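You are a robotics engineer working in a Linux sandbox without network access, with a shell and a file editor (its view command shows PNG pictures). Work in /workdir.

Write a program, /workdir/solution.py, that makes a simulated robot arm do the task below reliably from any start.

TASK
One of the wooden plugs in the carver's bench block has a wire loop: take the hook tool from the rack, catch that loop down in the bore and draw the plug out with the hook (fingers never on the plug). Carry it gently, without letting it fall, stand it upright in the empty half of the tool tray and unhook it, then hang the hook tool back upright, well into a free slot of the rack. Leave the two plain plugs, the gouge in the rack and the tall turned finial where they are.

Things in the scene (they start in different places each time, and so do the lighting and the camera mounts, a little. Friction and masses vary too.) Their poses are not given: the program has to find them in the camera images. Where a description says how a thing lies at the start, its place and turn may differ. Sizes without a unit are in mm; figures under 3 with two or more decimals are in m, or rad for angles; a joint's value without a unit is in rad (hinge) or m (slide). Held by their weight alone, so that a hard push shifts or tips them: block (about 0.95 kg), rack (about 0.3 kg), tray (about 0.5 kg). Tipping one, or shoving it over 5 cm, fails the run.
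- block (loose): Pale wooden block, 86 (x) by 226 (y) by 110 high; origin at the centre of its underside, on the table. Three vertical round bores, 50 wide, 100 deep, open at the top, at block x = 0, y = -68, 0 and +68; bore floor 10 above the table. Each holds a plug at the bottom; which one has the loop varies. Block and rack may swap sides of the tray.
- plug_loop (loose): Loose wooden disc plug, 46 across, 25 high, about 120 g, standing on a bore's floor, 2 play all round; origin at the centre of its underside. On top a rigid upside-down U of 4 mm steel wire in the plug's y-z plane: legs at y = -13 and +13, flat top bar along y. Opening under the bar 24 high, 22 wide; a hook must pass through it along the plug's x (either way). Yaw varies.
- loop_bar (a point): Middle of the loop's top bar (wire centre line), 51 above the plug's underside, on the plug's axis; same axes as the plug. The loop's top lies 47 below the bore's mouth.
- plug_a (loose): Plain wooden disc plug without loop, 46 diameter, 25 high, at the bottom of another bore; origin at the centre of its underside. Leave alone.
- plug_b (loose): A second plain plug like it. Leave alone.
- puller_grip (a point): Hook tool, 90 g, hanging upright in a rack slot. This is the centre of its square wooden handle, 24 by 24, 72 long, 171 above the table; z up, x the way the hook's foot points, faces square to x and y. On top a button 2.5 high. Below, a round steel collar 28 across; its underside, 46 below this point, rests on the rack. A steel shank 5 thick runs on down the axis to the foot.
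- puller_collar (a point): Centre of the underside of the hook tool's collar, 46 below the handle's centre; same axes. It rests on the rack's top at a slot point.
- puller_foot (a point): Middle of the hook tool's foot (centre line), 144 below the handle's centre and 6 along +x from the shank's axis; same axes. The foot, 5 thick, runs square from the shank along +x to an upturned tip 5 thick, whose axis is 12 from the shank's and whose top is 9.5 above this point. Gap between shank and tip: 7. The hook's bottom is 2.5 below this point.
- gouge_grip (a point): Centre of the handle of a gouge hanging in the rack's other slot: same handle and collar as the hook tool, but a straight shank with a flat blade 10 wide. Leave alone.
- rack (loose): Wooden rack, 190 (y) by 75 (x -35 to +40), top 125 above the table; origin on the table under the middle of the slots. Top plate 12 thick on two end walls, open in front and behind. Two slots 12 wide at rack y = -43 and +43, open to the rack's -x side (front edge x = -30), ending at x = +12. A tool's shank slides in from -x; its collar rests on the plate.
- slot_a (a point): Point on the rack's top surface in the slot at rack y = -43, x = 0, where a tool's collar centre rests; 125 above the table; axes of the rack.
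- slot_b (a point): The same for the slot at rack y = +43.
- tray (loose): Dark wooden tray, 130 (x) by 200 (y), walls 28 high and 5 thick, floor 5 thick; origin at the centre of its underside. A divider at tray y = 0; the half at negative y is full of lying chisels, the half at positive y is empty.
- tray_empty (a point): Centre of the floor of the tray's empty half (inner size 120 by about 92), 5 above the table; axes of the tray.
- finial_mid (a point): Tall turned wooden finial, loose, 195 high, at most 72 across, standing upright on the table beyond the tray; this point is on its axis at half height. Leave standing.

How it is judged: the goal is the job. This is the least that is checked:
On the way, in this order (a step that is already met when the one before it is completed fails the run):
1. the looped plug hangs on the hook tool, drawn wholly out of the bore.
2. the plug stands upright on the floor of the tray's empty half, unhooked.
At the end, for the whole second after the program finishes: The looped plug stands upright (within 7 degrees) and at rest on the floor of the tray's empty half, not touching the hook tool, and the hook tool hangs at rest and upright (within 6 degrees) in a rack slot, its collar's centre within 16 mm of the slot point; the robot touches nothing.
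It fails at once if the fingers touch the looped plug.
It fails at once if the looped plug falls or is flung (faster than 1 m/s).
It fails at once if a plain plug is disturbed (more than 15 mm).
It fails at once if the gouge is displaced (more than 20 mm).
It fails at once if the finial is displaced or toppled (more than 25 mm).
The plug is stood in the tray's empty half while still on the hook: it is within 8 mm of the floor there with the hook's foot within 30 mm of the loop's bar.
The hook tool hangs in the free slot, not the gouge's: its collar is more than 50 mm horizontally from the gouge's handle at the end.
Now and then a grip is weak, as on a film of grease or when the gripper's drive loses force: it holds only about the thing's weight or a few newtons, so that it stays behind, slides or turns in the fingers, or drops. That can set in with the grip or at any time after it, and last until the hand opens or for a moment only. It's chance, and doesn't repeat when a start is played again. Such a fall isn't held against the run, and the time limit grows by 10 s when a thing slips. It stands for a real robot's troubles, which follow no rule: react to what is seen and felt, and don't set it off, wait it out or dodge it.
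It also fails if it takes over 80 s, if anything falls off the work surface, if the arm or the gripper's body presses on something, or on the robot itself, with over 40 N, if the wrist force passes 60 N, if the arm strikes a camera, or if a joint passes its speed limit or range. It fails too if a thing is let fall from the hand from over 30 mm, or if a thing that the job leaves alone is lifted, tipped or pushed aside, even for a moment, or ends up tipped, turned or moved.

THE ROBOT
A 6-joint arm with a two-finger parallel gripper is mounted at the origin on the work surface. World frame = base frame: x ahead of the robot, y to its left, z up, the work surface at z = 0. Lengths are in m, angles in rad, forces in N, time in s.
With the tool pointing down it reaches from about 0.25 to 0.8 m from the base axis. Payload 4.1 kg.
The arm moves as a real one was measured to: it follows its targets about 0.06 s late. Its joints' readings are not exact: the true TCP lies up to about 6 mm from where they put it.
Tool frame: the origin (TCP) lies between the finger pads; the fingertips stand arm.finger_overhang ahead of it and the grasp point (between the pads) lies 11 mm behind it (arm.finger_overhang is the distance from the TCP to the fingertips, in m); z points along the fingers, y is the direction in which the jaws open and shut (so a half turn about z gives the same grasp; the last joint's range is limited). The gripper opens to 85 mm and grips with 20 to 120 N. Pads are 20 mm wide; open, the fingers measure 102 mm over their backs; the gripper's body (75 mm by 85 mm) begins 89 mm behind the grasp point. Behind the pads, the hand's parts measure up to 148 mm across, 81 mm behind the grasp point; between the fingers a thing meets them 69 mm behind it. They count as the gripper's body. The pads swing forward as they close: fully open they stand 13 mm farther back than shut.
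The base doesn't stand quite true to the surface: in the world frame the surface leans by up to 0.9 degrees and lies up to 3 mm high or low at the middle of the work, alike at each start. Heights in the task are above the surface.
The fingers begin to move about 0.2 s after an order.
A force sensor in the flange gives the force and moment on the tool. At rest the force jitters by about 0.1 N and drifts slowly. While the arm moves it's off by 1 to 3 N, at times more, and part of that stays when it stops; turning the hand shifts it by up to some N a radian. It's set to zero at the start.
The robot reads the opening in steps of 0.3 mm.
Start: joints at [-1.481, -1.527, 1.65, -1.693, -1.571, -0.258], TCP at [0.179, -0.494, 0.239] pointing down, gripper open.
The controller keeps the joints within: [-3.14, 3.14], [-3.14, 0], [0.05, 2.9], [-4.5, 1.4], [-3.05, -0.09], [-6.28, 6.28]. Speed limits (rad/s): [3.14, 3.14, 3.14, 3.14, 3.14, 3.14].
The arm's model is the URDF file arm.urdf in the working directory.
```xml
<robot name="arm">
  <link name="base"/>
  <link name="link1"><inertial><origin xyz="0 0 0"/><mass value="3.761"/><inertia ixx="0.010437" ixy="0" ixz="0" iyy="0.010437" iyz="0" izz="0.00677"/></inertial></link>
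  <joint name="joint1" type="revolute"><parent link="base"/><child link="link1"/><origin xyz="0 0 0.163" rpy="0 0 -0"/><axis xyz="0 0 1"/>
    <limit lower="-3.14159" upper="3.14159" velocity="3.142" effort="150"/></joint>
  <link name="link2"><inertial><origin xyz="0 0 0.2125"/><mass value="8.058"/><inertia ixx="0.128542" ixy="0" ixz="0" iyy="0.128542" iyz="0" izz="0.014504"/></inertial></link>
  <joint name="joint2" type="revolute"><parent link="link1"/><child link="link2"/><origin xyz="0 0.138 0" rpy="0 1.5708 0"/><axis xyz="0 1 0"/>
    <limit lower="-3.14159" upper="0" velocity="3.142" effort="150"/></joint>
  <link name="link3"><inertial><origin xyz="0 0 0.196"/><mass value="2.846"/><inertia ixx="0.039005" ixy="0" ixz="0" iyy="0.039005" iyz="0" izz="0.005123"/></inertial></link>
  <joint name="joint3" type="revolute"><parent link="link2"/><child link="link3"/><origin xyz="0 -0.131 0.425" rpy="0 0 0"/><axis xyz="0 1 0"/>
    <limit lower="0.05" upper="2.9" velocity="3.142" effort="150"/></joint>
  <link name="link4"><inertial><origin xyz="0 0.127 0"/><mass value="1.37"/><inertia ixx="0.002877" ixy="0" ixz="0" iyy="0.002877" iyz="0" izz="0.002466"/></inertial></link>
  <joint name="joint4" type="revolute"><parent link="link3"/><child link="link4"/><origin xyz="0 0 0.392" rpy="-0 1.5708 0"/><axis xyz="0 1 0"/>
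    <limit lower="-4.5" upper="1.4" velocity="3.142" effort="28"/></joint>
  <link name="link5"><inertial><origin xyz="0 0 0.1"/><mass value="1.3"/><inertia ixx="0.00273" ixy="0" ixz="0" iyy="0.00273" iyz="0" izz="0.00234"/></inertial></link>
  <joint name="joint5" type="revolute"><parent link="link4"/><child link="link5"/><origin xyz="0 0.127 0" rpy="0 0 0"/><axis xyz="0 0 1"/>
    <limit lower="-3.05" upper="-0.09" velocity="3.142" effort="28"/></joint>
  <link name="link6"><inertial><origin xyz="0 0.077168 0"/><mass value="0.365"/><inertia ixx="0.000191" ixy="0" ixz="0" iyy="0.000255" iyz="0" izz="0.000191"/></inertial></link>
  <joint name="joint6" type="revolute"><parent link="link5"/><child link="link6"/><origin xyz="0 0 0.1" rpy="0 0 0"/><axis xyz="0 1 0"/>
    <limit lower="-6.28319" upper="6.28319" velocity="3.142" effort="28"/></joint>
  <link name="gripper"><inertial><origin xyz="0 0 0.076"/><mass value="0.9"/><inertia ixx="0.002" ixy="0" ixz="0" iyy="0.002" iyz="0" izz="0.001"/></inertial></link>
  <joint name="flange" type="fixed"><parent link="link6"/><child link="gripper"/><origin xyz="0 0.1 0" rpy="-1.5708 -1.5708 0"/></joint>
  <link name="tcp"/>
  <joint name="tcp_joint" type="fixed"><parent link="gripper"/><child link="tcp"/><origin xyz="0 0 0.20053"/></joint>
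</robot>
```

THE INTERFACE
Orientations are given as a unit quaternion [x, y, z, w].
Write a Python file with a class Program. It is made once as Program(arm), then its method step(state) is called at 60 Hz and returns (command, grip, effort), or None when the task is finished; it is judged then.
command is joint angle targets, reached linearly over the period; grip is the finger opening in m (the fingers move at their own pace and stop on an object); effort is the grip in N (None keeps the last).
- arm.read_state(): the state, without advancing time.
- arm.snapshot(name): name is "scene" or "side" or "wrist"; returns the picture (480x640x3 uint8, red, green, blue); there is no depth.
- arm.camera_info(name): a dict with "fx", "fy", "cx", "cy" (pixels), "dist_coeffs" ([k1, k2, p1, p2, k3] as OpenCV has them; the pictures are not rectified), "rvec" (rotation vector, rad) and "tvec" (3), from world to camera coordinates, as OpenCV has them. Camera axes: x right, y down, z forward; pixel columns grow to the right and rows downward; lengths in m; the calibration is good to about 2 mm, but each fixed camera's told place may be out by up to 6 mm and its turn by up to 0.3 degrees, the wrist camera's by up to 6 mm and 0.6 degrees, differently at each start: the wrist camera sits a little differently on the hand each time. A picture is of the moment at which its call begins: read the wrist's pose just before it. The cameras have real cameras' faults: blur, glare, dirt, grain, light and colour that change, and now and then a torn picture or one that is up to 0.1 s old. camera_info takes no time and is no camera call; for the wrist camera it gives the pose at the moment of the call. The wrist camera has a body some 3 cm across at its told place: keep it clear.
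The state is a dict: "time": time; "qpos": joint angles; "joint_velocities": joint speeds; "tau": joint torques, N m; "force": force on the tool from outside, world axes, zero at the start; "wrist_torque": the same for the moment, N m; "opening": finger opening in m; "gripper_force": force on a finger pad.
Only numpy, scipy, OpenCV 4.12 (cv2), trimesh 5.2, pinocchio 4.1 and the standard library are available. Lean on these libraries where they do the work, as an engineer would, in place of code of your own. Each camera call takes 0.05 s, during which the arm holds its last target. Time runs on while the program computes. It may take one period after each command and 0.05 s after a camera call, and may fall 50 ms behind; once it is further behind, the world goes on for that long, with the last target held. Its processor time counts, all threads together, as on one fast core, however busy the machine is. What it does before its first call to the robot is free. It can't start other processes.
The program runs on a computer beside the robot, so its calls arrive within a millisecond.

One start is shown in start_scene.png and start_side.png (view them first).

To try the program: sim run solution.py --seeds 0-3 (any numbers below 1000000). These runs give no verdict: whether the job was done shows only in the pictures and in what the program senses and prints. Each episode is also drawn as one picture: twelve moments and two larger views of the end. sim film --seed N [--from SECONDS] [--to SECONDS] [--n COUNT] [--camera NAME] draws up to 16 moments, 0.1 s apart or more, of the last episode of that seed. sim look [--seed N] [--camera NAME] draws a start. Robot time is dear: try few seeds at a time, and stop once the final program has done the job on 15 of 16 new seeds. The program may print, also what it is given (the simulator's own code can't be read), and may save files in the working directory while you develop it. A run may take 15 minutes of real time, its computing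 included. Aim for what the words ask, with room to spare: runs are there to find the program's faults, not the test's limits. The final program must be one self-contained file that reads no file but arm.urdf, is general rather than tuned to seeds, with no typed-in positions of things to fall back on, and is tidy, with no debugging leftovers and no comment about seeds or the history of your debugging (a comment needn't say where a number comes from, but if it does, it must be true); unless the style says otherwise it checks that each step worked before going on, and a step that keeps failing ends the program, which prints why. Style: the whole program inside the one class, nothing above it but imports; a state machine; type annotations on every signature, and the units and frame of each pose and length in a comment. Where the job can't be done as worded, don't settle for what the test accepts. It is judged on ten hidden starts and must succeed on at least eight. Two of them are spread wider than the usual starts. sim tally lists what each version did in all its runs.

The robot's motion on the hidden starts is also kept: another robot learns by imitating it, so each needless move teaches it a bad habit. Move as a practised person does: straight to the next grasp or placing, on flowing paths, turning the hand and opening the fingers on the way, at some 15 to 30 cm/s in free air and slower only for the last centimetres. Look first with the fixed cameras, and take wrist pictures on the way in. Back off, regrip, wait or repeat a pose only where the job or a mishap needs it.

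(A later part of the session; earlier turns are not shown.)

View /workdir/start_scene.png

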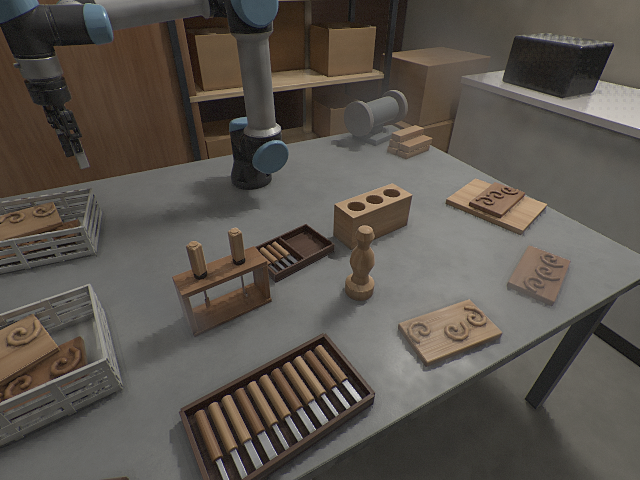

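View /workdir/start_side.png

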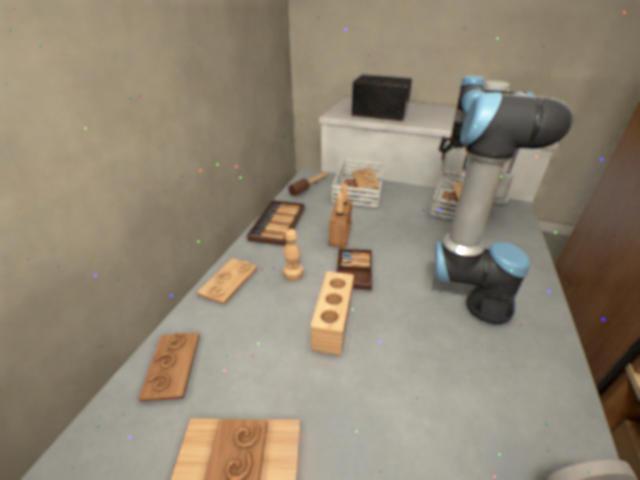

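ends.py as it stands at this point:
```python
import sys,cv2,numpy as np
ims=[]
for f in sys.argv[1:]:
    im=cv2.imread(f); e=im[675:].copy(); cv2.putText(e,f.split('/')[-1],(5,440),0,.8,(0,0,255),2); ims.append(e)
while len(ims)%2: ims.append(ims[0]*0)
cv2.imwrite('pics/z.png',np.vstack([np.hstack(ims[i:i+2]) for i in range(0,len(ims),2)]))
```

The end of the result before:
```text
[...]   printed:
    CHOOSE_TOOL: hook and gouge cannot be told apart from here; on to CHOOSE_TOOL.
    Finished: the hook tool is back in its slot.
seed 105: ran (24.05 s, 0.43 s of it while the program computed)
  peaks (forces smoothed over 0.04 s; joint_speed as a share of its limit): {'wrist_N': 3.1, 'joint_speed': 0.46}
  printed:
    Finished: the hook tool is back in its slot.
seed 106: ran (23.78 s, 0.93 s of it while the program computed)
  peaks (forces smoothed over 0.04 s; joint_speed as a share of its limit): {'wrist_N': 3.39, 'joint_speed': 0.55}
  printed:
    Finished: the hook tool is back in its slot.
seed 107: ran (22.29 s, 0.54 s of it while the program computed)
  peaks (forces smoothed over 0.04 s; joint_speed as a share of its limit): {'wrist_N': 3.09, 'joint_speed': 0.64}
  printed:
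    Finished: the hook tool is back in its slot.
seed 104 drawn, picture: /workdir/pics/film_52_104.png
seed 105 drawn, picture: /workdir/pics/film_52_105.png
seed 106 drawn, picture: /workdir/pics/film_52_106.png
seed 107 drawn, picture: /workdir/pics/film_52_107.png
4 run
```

```bash
cd /workdir && cat > chk.py <<'E'
# end state of each run: wrist view from the episode picture, and the last scene view enlarged
import sys,cv2,numpy as np,subprocess,re
ims=[]
for f in sys.argv[1:]:
    seed=f.split('_')[-1][:-4]; im=cv2.imread(f)
    o=subprocess.run(f'sim film --seed {seed} --from 79 --n 1 --camera scene'.split(),capture_output=True,text=True); m=re.search(r'picture: (\S+)',o.stdout)
    if not m: print(o.stdout,o.stderr); continue
    s=cv2.imread(m.group(1)); s=s[:450,:600] if s.shape[1]>700 else cv2.resize(s,(600,450)); s=cv2.resize(s[140:340,90:430],(765,450),interpolation=cv2.INTER_CUBIC)
    e=np.hstack([im[675:,:600],s]); cv2.putText(e,seed,(5,440),0,.9,(0,0,255),2); ims.append(e)
while len(ims)%2: ims.append(ims[0]*0)
cv2.imwrite('pics/z.png',np.vstack([np.hstack(ims[i:i+2]) for i in range(0,len(ims),2)]))
E
python3 chk.py pics/film_52_10*.png
```

View /workdir/pics/z.png

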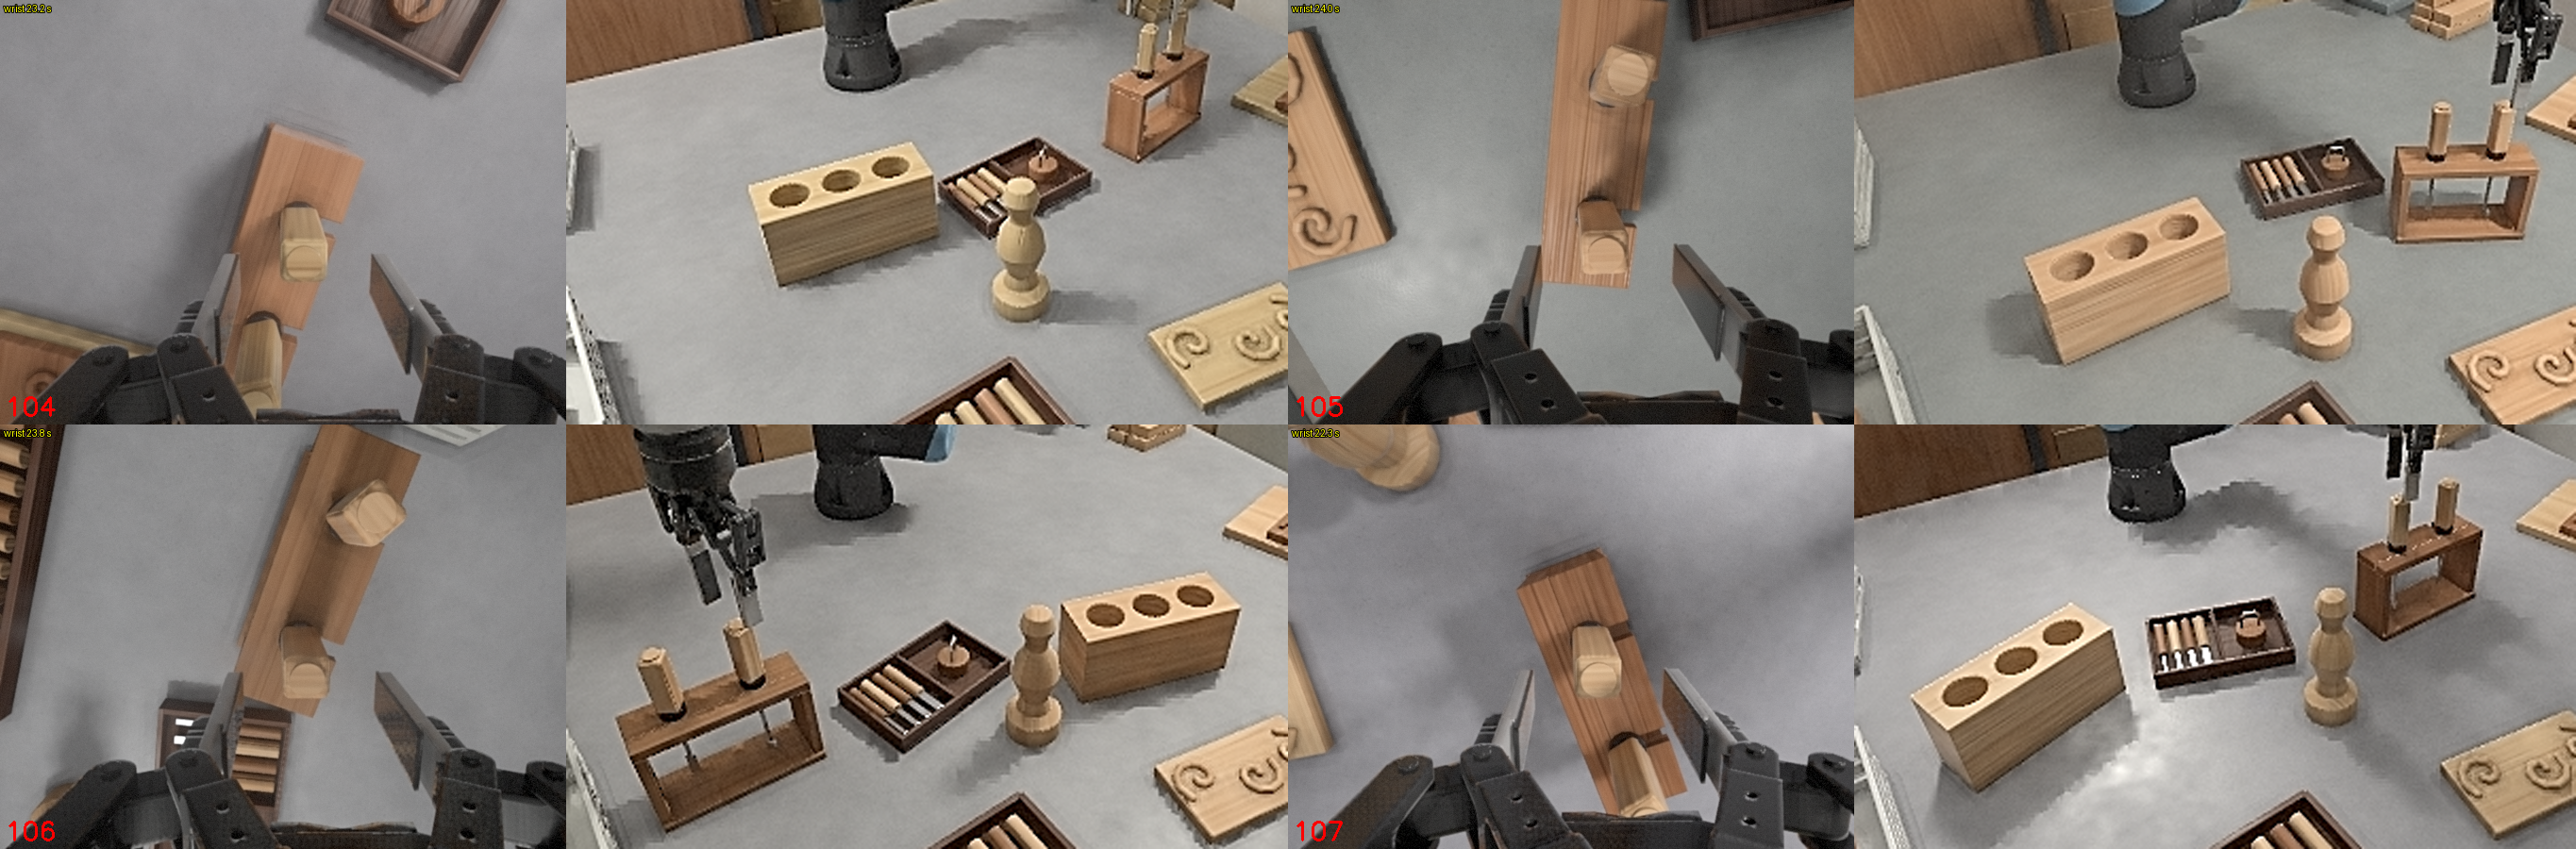

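```bash
cd /workdir && sim run solution.py --seeds 108-111 | tee last.log | grep -v drawn; python3 chk.py $(grep -o '/workdir/pics/film\S*' last.log)
```

View /workdir/pics/z.png

```text
seed 108: ran (23.03 s, 0.37 s of it while the program computed)
  peaks (forces smoothed over 0.04 s; joint_speed as a share of its limit): {'wrist_N': 3.05, 'joint_speed': 0.64}
  printed:
    Finished: the hook tool is back in its slot.
seed 109: ran (24.21 s, 0.34 s of it while the program computed)
  peaks (forces smoothed over 0.04 s; joint_speed as a share of its limit): {'wrist_N': 3.09, 'joint_speed': 0.63}
  printed:
    CHOOSE_TOOL: hook and gouge cannot be told apart from here; on to CHOOSE_TOOL.
    Finished: the hook tool is back in its slot.
seed 110: ran (22.89 s, 0.36 s of it while the program computed)
  peaks (forces smoothed over 0.04 s; joint_speed as a share of its limit): {'wrist_N': 3.17, 'joint_speed': 0.64}
  printed:
    Finished: the hook tool is back in its slot.
seed 111: ran (25.46 s, 0.36 s of it while the program computed)
  peaks (forces smoothed over 0.04 s; joint_speed as a share of its limit): {'wrist_N': 3.2, 'joint_speed': 0.53}
  printed:
    Finished: the hook tool is back in its slot.
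4 run
```

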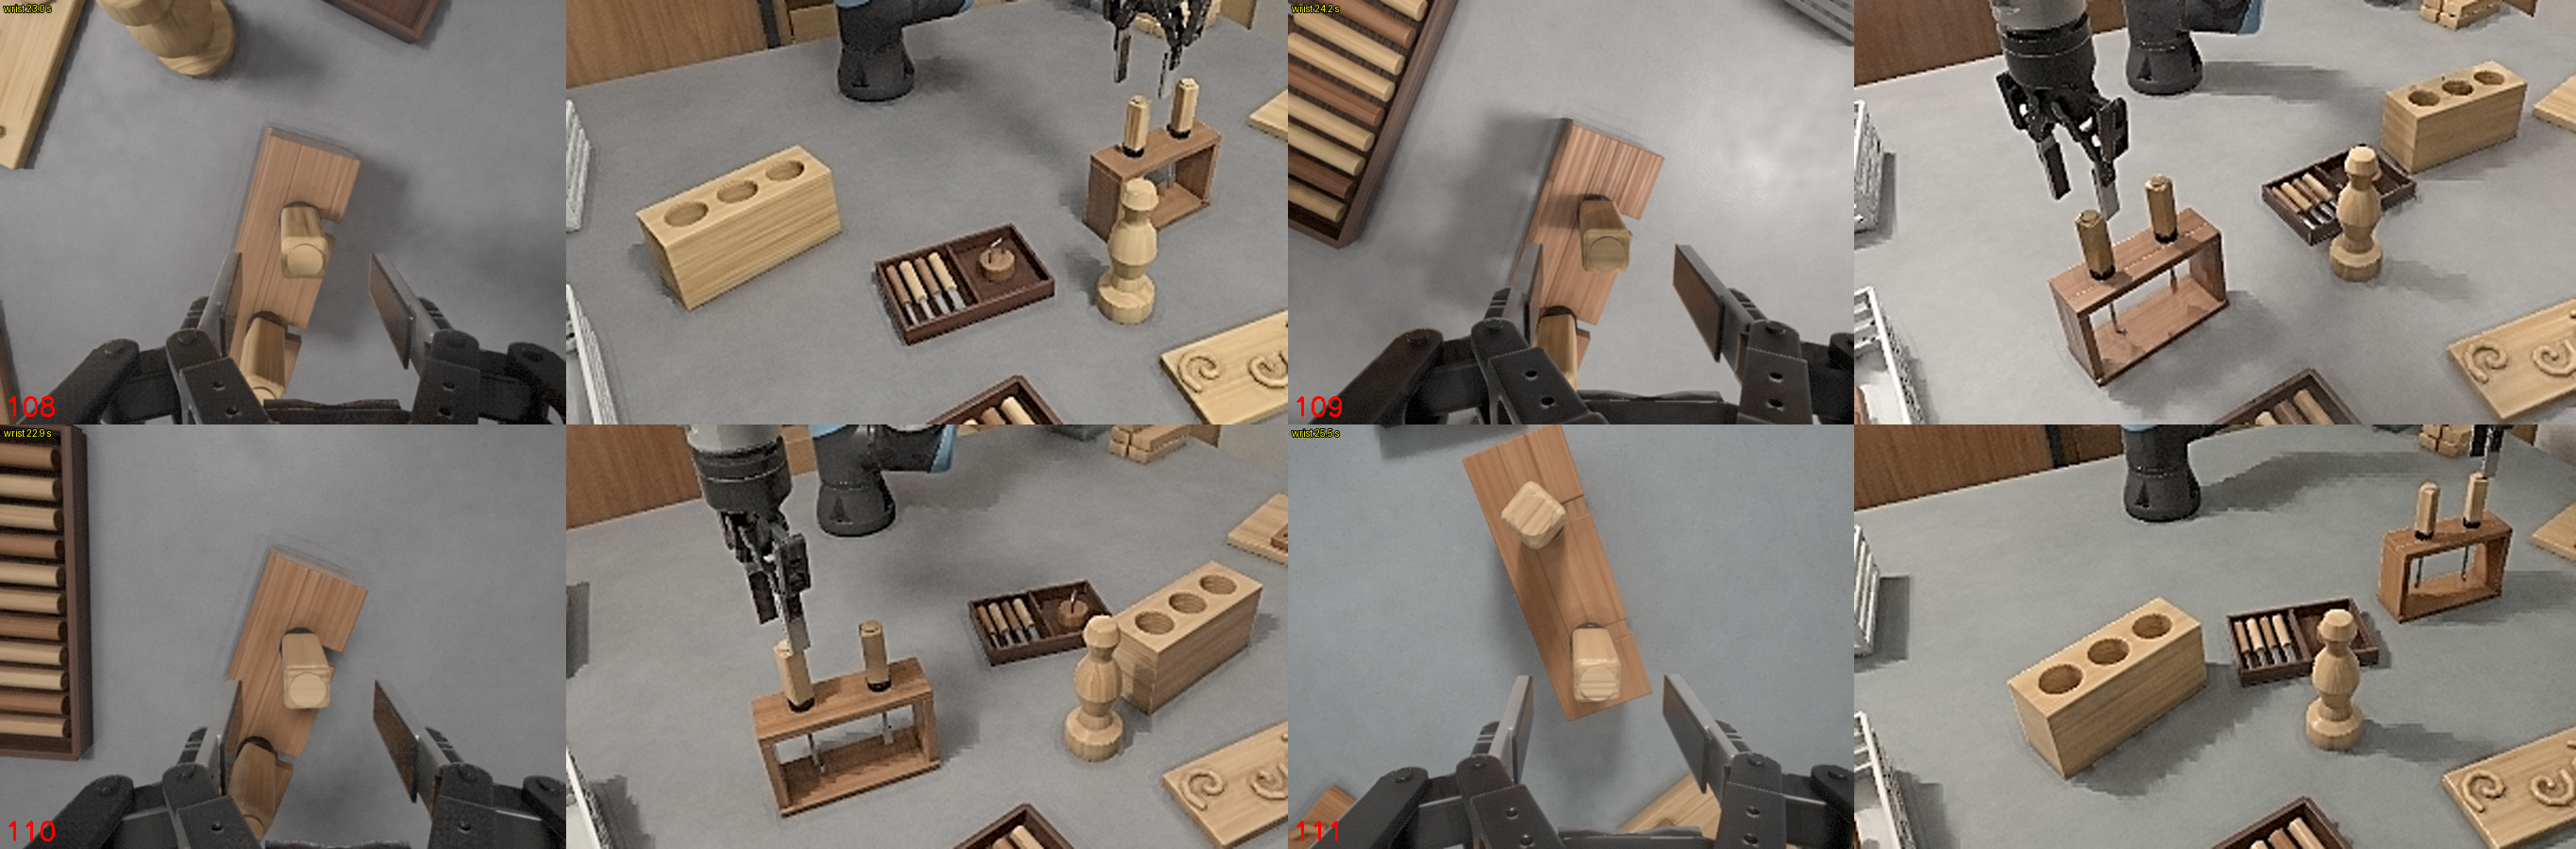

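```bash
cd /workdir && a=$(sim film --seed 109 --from 17.5 --to 20.5 --n 6 --camera wrist | grep -o '/work\S*'); b=$(sim film --seed 111 --from 18.5 --to 21.5 --n 6 --camera wrist | grep -o '/work\S*'); python3 -c "
import cv2,numpy as np
cv2.imwrite('pics/z2.png',np.hstack([cv2.imread('$a'),cv2.imread('$b')]))"; sim run solution.py --seeds 112-115 | tee last.log | grep -v drawn; python3 chk.py $(grep -o '/workdir/pics/film\S*' last.log)
```

View /workdir/pics/z2.png

View /workdir/pics/z.png

```text
seed 112: ran (25.24 s, 0.54 s of it while the program computed)
  peaks (forces smoothed over 0.04 s; joint_speed as a share of its limit): {'wrist_N': 2.97, 'joint_speed': 0.48}
  printed:
    Finished: the hook tool is back in its slot.
seed 113: ran (23.88 s, 0.45 s of it while the program computed)
  peaks (forces smoothed over 0.04 s; joint_speed as a share of its limit): {'wrist_N': 3.16, 'joint_speed': 0.64}
  printed:
    Finished: the hook tool is back in its slot.
seed 114: ran (25.12 s, 0.38 s of it while the program computed)
  peaks (forces smoothed over 0.04 s; joint_speed as a share of its limit): {'wrist_N': 2.87, 'joint_speed': 0.54}
  printed:
    UNRACK: the grip does not hold; on to GRASP.
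    Finished: the hook tool is back in its slot.
seed 115: ran (23.47 s, 0.33 s of it while the program computed)
  peaks (forces smoothed over 0.04 s; joint_speed as a share of its limit): {'wrist_N': 3.25, 'joint_speed': 0.47}
  printed:
    Finished: the hook tool is back in its slot.
4 run
```

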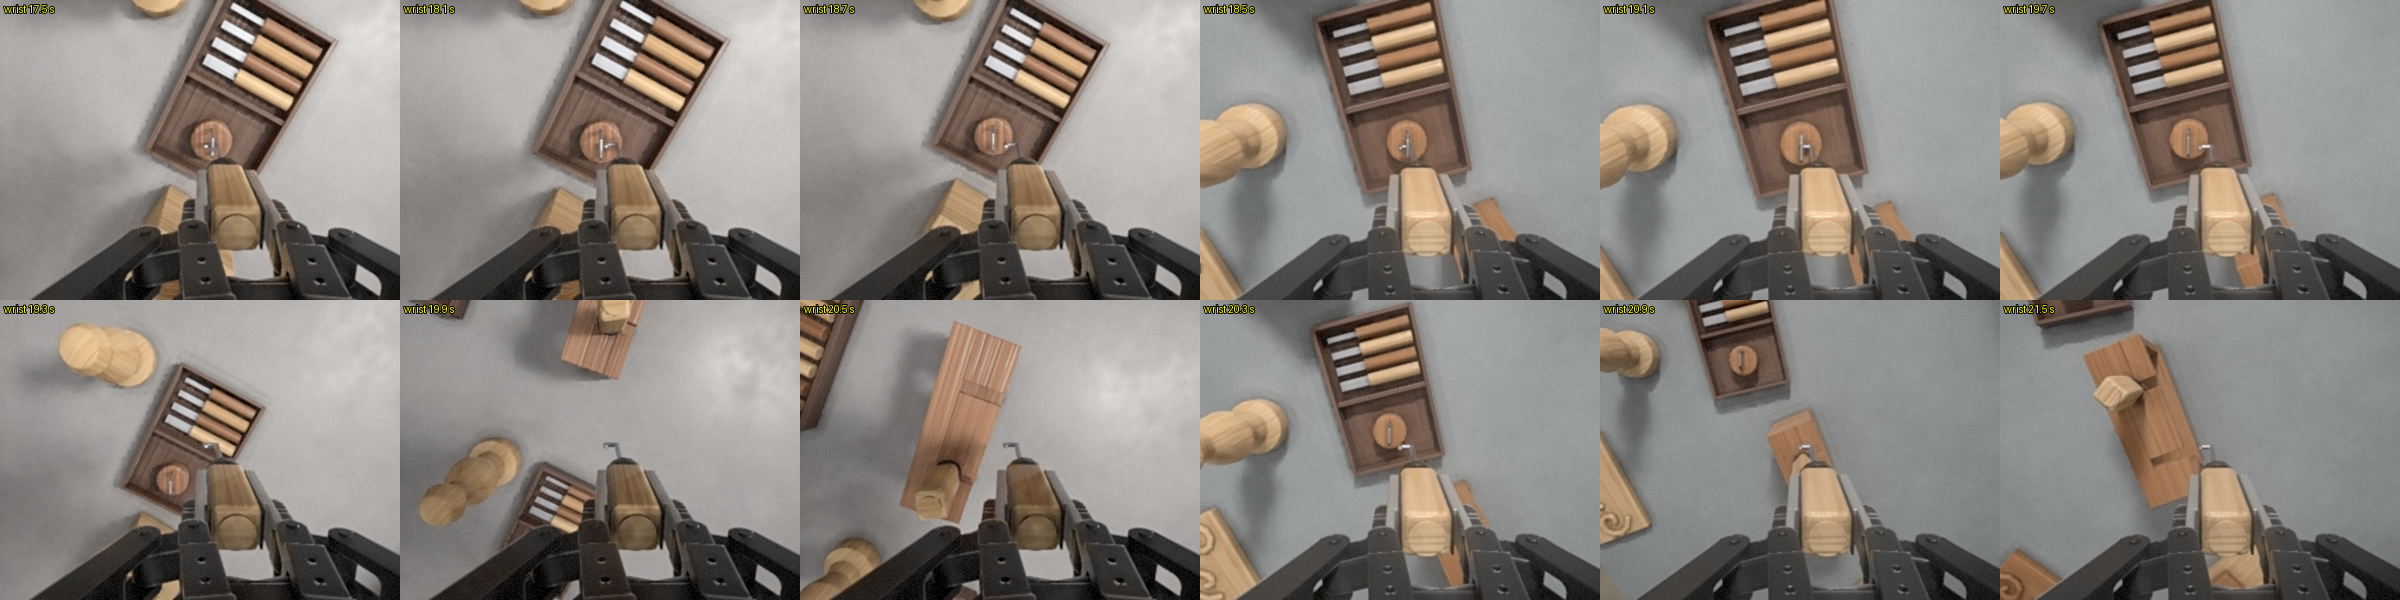

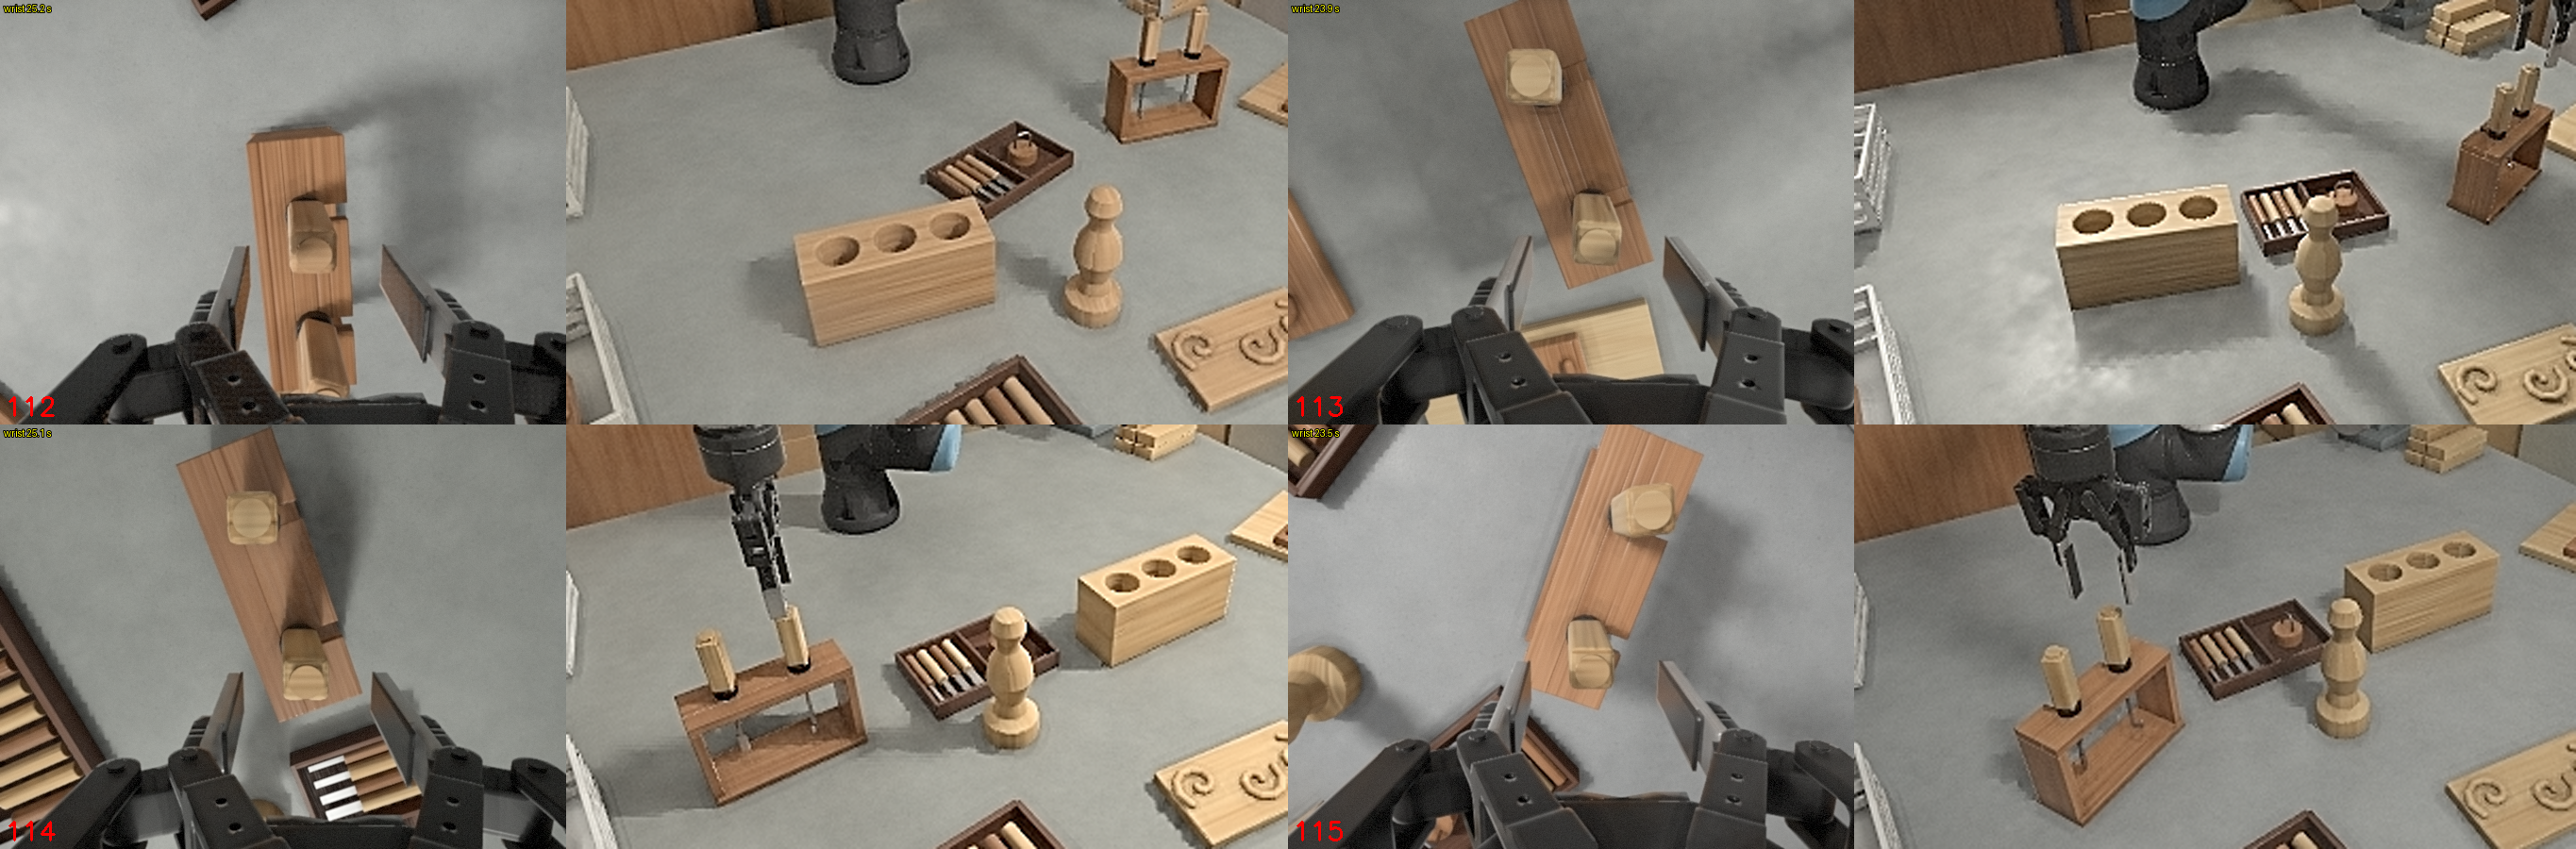

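```bash
cd /workdir && a=$(sim film --seed 114 --from 4.2 --to 7.5 --n 12 --camera wrist | grep -o '/work\S*'); b=$(sim film --seed 114 --from 18 --to 21.3 --n 12 --camera wrist | grep -o '/work\S*'); python3 -c "
import cv2,numpy as np
cv2.imwrite('pics/z2.png',np.hstack([cv2.imread('$a'),cv2.imread('$b')]))"; sim run solution.py --seeds 116-119 | tee last.log | grep -v drawn; python3 chk.py $(grep -o '/workdir/pics/film\S*' last.log); sim tally | tail -18
```

View /workdir/pics/z2.png

View /workdir/pics/z.png

```text
seed 116: ran (24.95 s, 0.85 s of it while the program computed)
  peaks (forces smoothed over 0.04 s; joint_speed as a share of its limit): {'wrist_N': 3.08, 'joint_speed': 0.64}
  printed:
    Finished: the hook tool is back in its slot.
seed 117: ran (25.02 s, 0.95 s of it while the program computed)
  peaks (forces smoothed over 0.04 s; joint_speed as a share of its limit): {'wrist_N': 3.09, 'joint_speed': 0.51}
  printed:
    Finished: the hook tool is back in its slot.
seed 118: ran (22.88 s, 0.88 s of it while the program computed)
  peaks (forces smoothed over 0.04 s; joint_speed as a share of its limit): {'wrist_N': 3.52, 'joint_speed': 0.63}
  printed:
    Finished: the hook tool is back in its slot.
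seed 119: ran (27.62 s, 0.72 s of it while the program computed)
  peaks (forces smoothed over 0.04 s; joint_speed as a share of its limit): {'wrist_N': 3.34, 'joint_speed': 0.64}
  printed:
    CHOOSE_TOOL: hook and gouge cannot be told apart from here; on to CHOOSE_TOOL.
    CHOOSE_TOOL: hook and gouge cannot be told apart from here; on to CHOOSE_TOOL.
    Finished: the hook tool is back in its slot.
4 run
versions 1-14: 34 runs
version 15, dev.py: 1 runs, on seeds 1; peak wrist force 9 N, highest fall 90 mm, largest shift of a thing to be left alone 0 mm
version 16, dev.py: 1 runs, on seeds 2; peak wrist force 56 N, highest fall 7 mm, largest shift of a thing to be left alone 5 mm
version 17, dev.py: 1 runs, on seeds 2; peak wrist force 2 N, highest fall 2 mm, largest shift of a thing to be left alone 34 mm
version 18, dev.py: 1 runs, on seeds 3; peak wrist force 4 N, highest fall 2 mm, largest shift of a thing to be left alone 0 mm
version 19, dev.py: 1 runs, on seeds 9; peak wrist force 22 N, highest fall 4 mm, largest shift of a thing to be left alone 0 mm
version 20, dev.py: 1 runs, on seeds 0; peak wrist force 3 N, highest fall 1 mm, largest shift of a thing to be left alone 0 mm
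version 21, solution.py: 4 runs, on seeds 100-103; peak wrist force 3 N, highest fall 1 mm, largest shift of a thing to be left alone 0 mm
version 22, dev.py: 1 runs, on seeds 6; peak wrist force 48 N, highest fall 93 mm, largest shift of a thing to be left alone 2 mm
version 23, dev.py: 1 runs, on seeds 9; peak wrist force 7 N, highest fall 60 mm, largest shift of a thing to be left alone 0 mm
version 24, dev.py: 1 runs, on seeds 9; peak wrist force 2 N, highest fall 103 mm, largest shift of a thing to be left alone 0 mm
version 25, dev.py: 1 runs, on seeds 9; peak wrist force 3 N, highest fall 1 mm, largest shift of a thing to be left alone 0 mm
version 26, solution.py as it stands: 16 runs, on seeds 104-119; peak wrist force 4 N, highest fall 1 mm, largest shift of a thing to be left alone 0 mm
```

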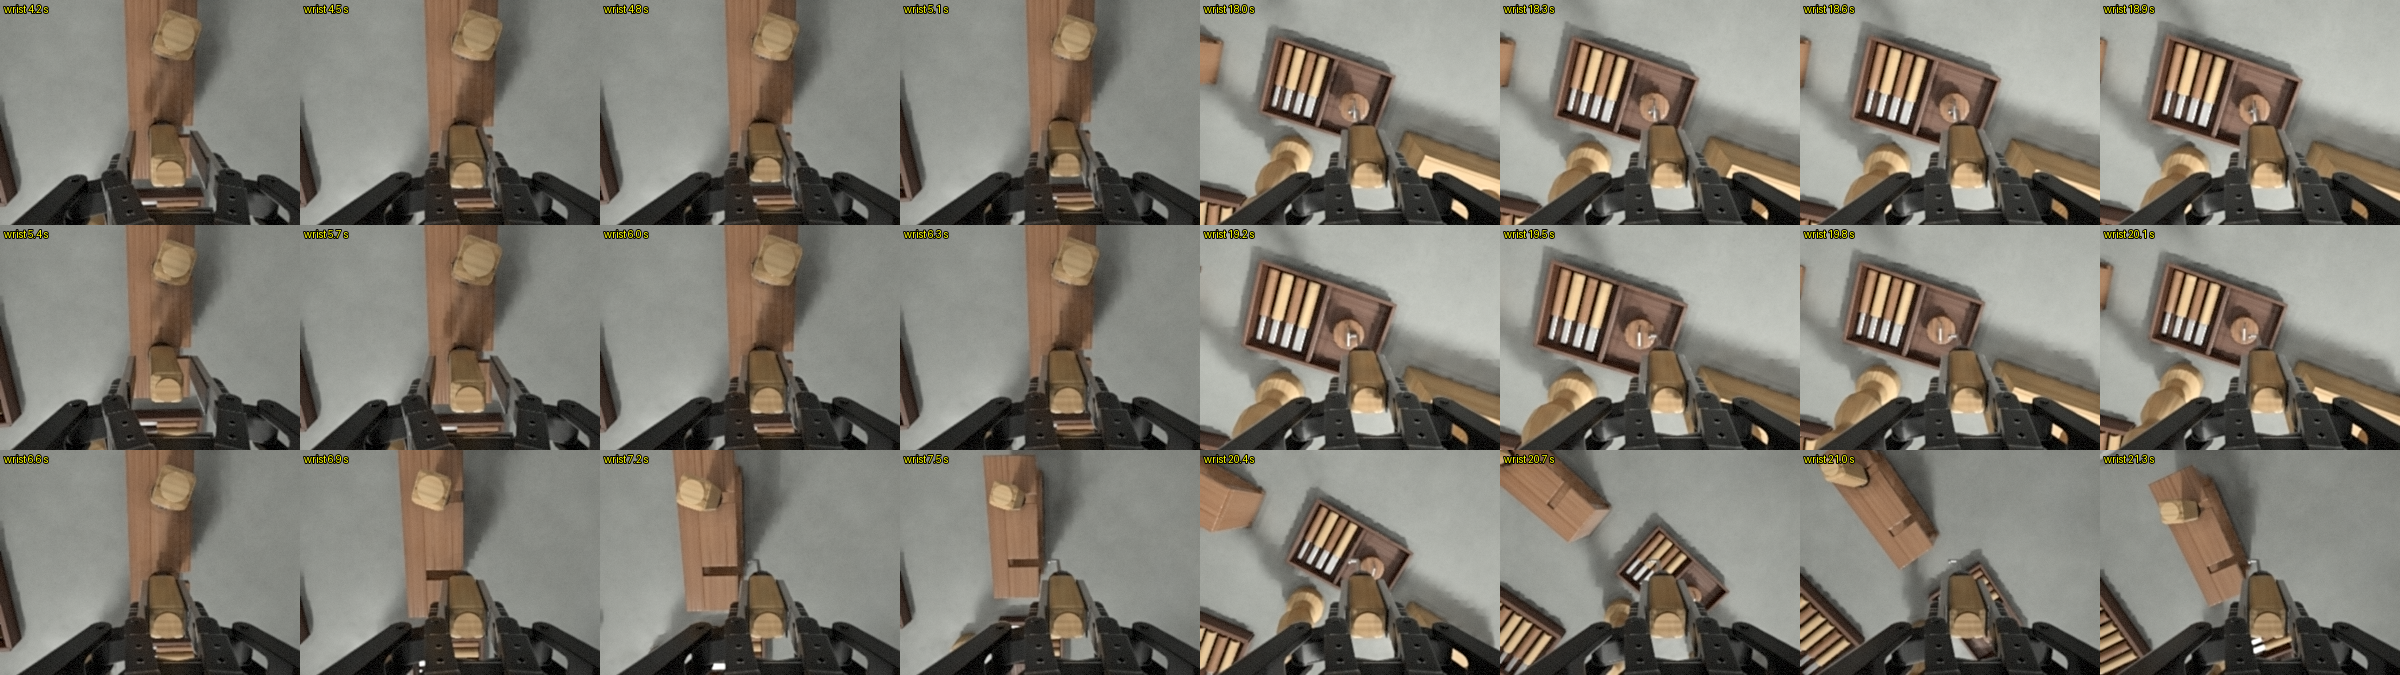

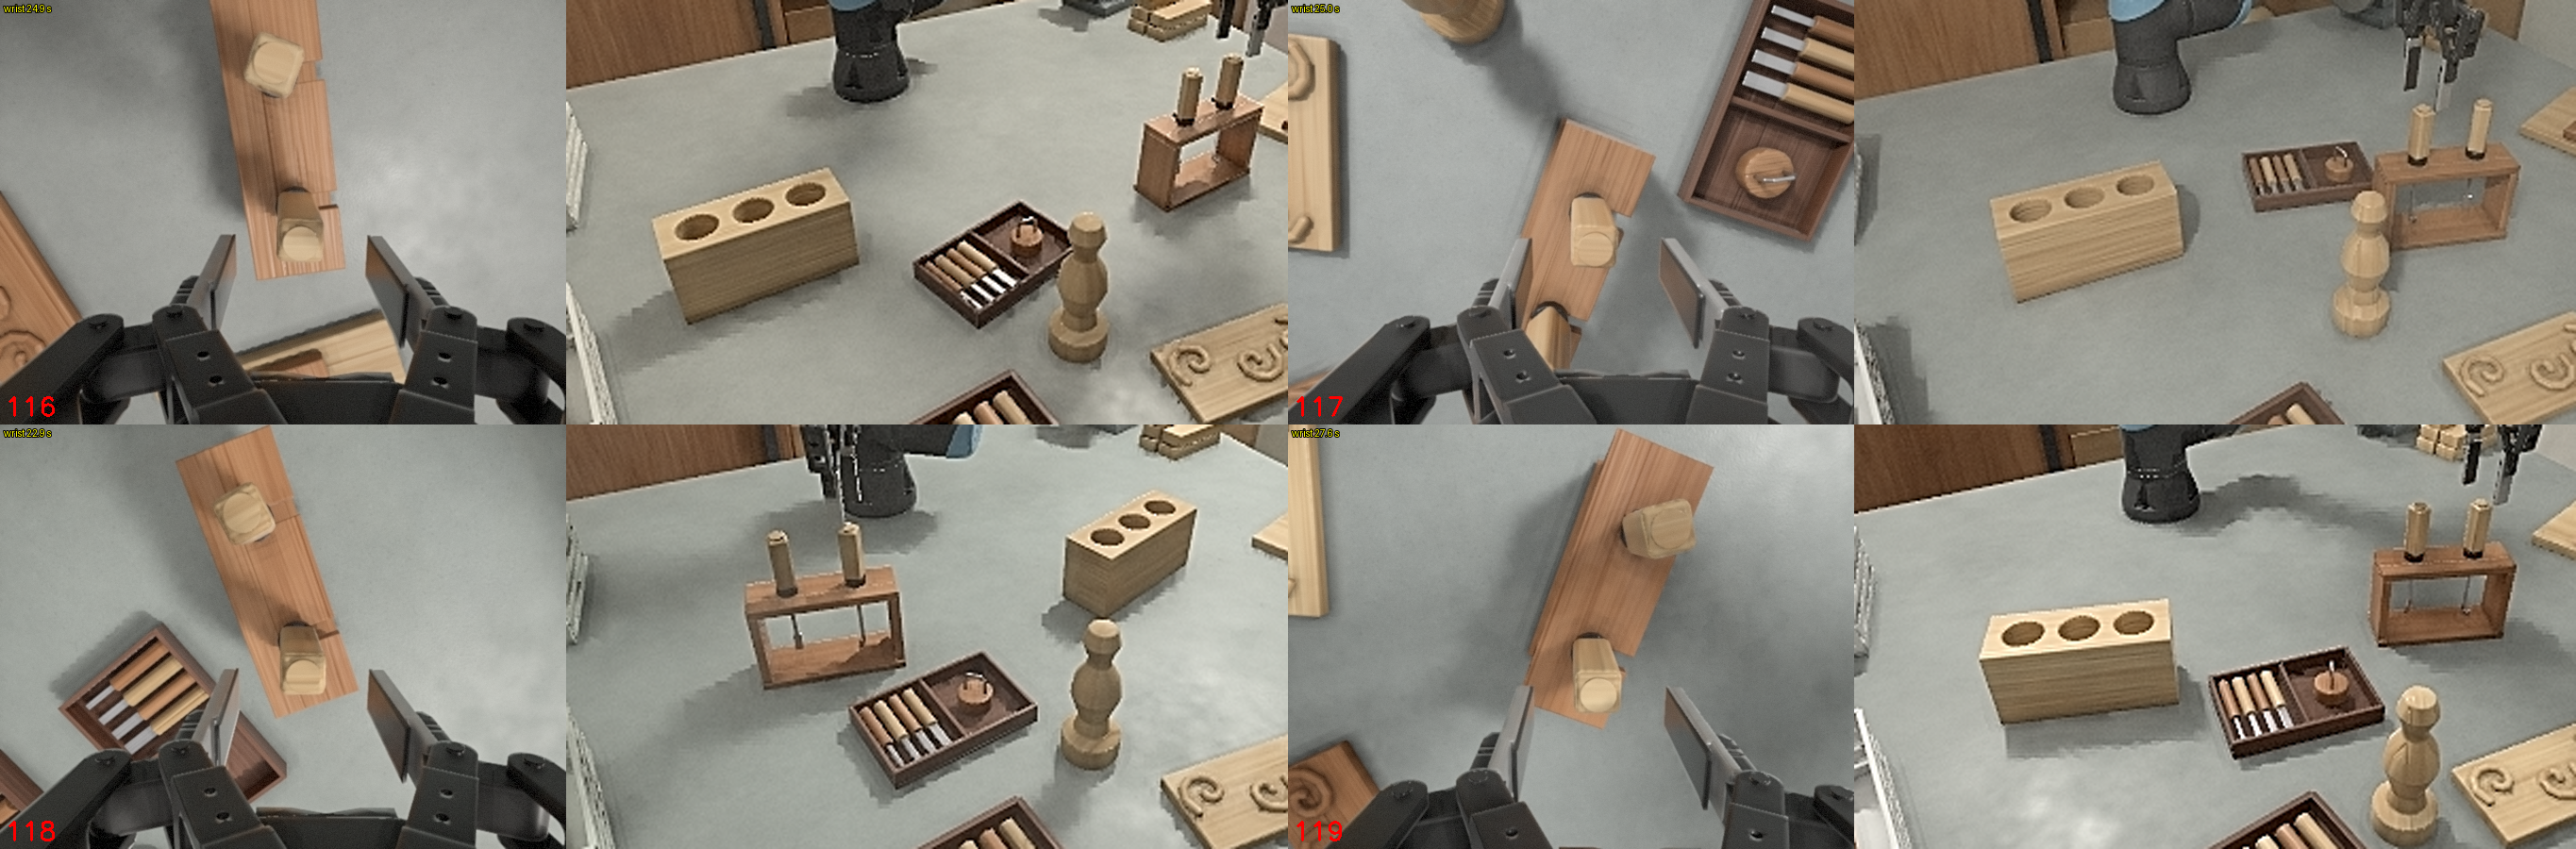

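```bash
cd /workdir && sim tally | tail -60; python3 -c "import ast;t=ast.parse(open('solution.py').read());print([type(n).__name__ for n in t.body])"; wc -l solution.py
```

```text
versions 1-14: 34 runs
version 15, dev.py: 1 runs, on seeds 1; peak wrist force 9 N, highest fall 90 mm, largest shift of a thing to be left alone 0 mm
version 16, dev.py: 1 runs, on seeds 2; peak wrist force 56 N, highest fall 7 mm, largest shift of a thing to be left alone 5 mm
version 17, dev.py: 1 runs, on seeds 2; peak wrist force 2 N, highest fall 2 mm, largest shift of a thing to be left alone 34 mm
version 18, dev.py: 1 runs, on seeds 3; peak wrist force 4 N, highest fall 2 mm, largest shift of a thing to be left alone 0 mm
version 19, dev.py: 1 runs, on seeds 9; peak wrist force 22 N, highest fall 4 mm, largest shift of a thing to be left alone 0 mm
version 20, dev.py: 1 runs, on seeds 0; peak wrist force 3 N, highest fall 1 mm, largest shift of a thing to be left alone 0 mm
version 21, solution.py: 4 runs, on seeds 100-103; peak wrist force 3 N, highest fall 1 mm, largest shift of a thing to be left alone 0 mm
version 22, dev.py: 1 runs, on seeds 6; peak wrist force 48 N, highest fall 93 mm, largest shift of a thing to be left alone 2 mm
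version 23, dev.py: 1 runs, on seeds 9; peak wrist force 7 N, highest fall 60 mm, largest shift of a thing to be left alone 0 mm
version 24, dev.py: 1 runs, on seeds 9; peak wrist force 2 N, highest fall 103 mm, largest shift of a thing to be left alone 0 mm
version 25, dev.py: 1 runs, on seeds 9; peak wrist force 3 N, highest fall 1 mm, largest shift of a thing to be left alone 0 mm
version 26, solution.py as it stands: 16 runs, on seeds 104-119; peak wrist force 4 N, highest fall 1 mm, largest shift of a thing to be left alone 0 mm
['ImportFrom', 'ImportFrom', 'ImportFrom', 'ImportFrom', 'ImportFrom', 'ImportFrom', 'Import', 'Import', 'Import', 'ImportFrom', 'ImportFrom', 'ClassDef']
1441 solution.py
```

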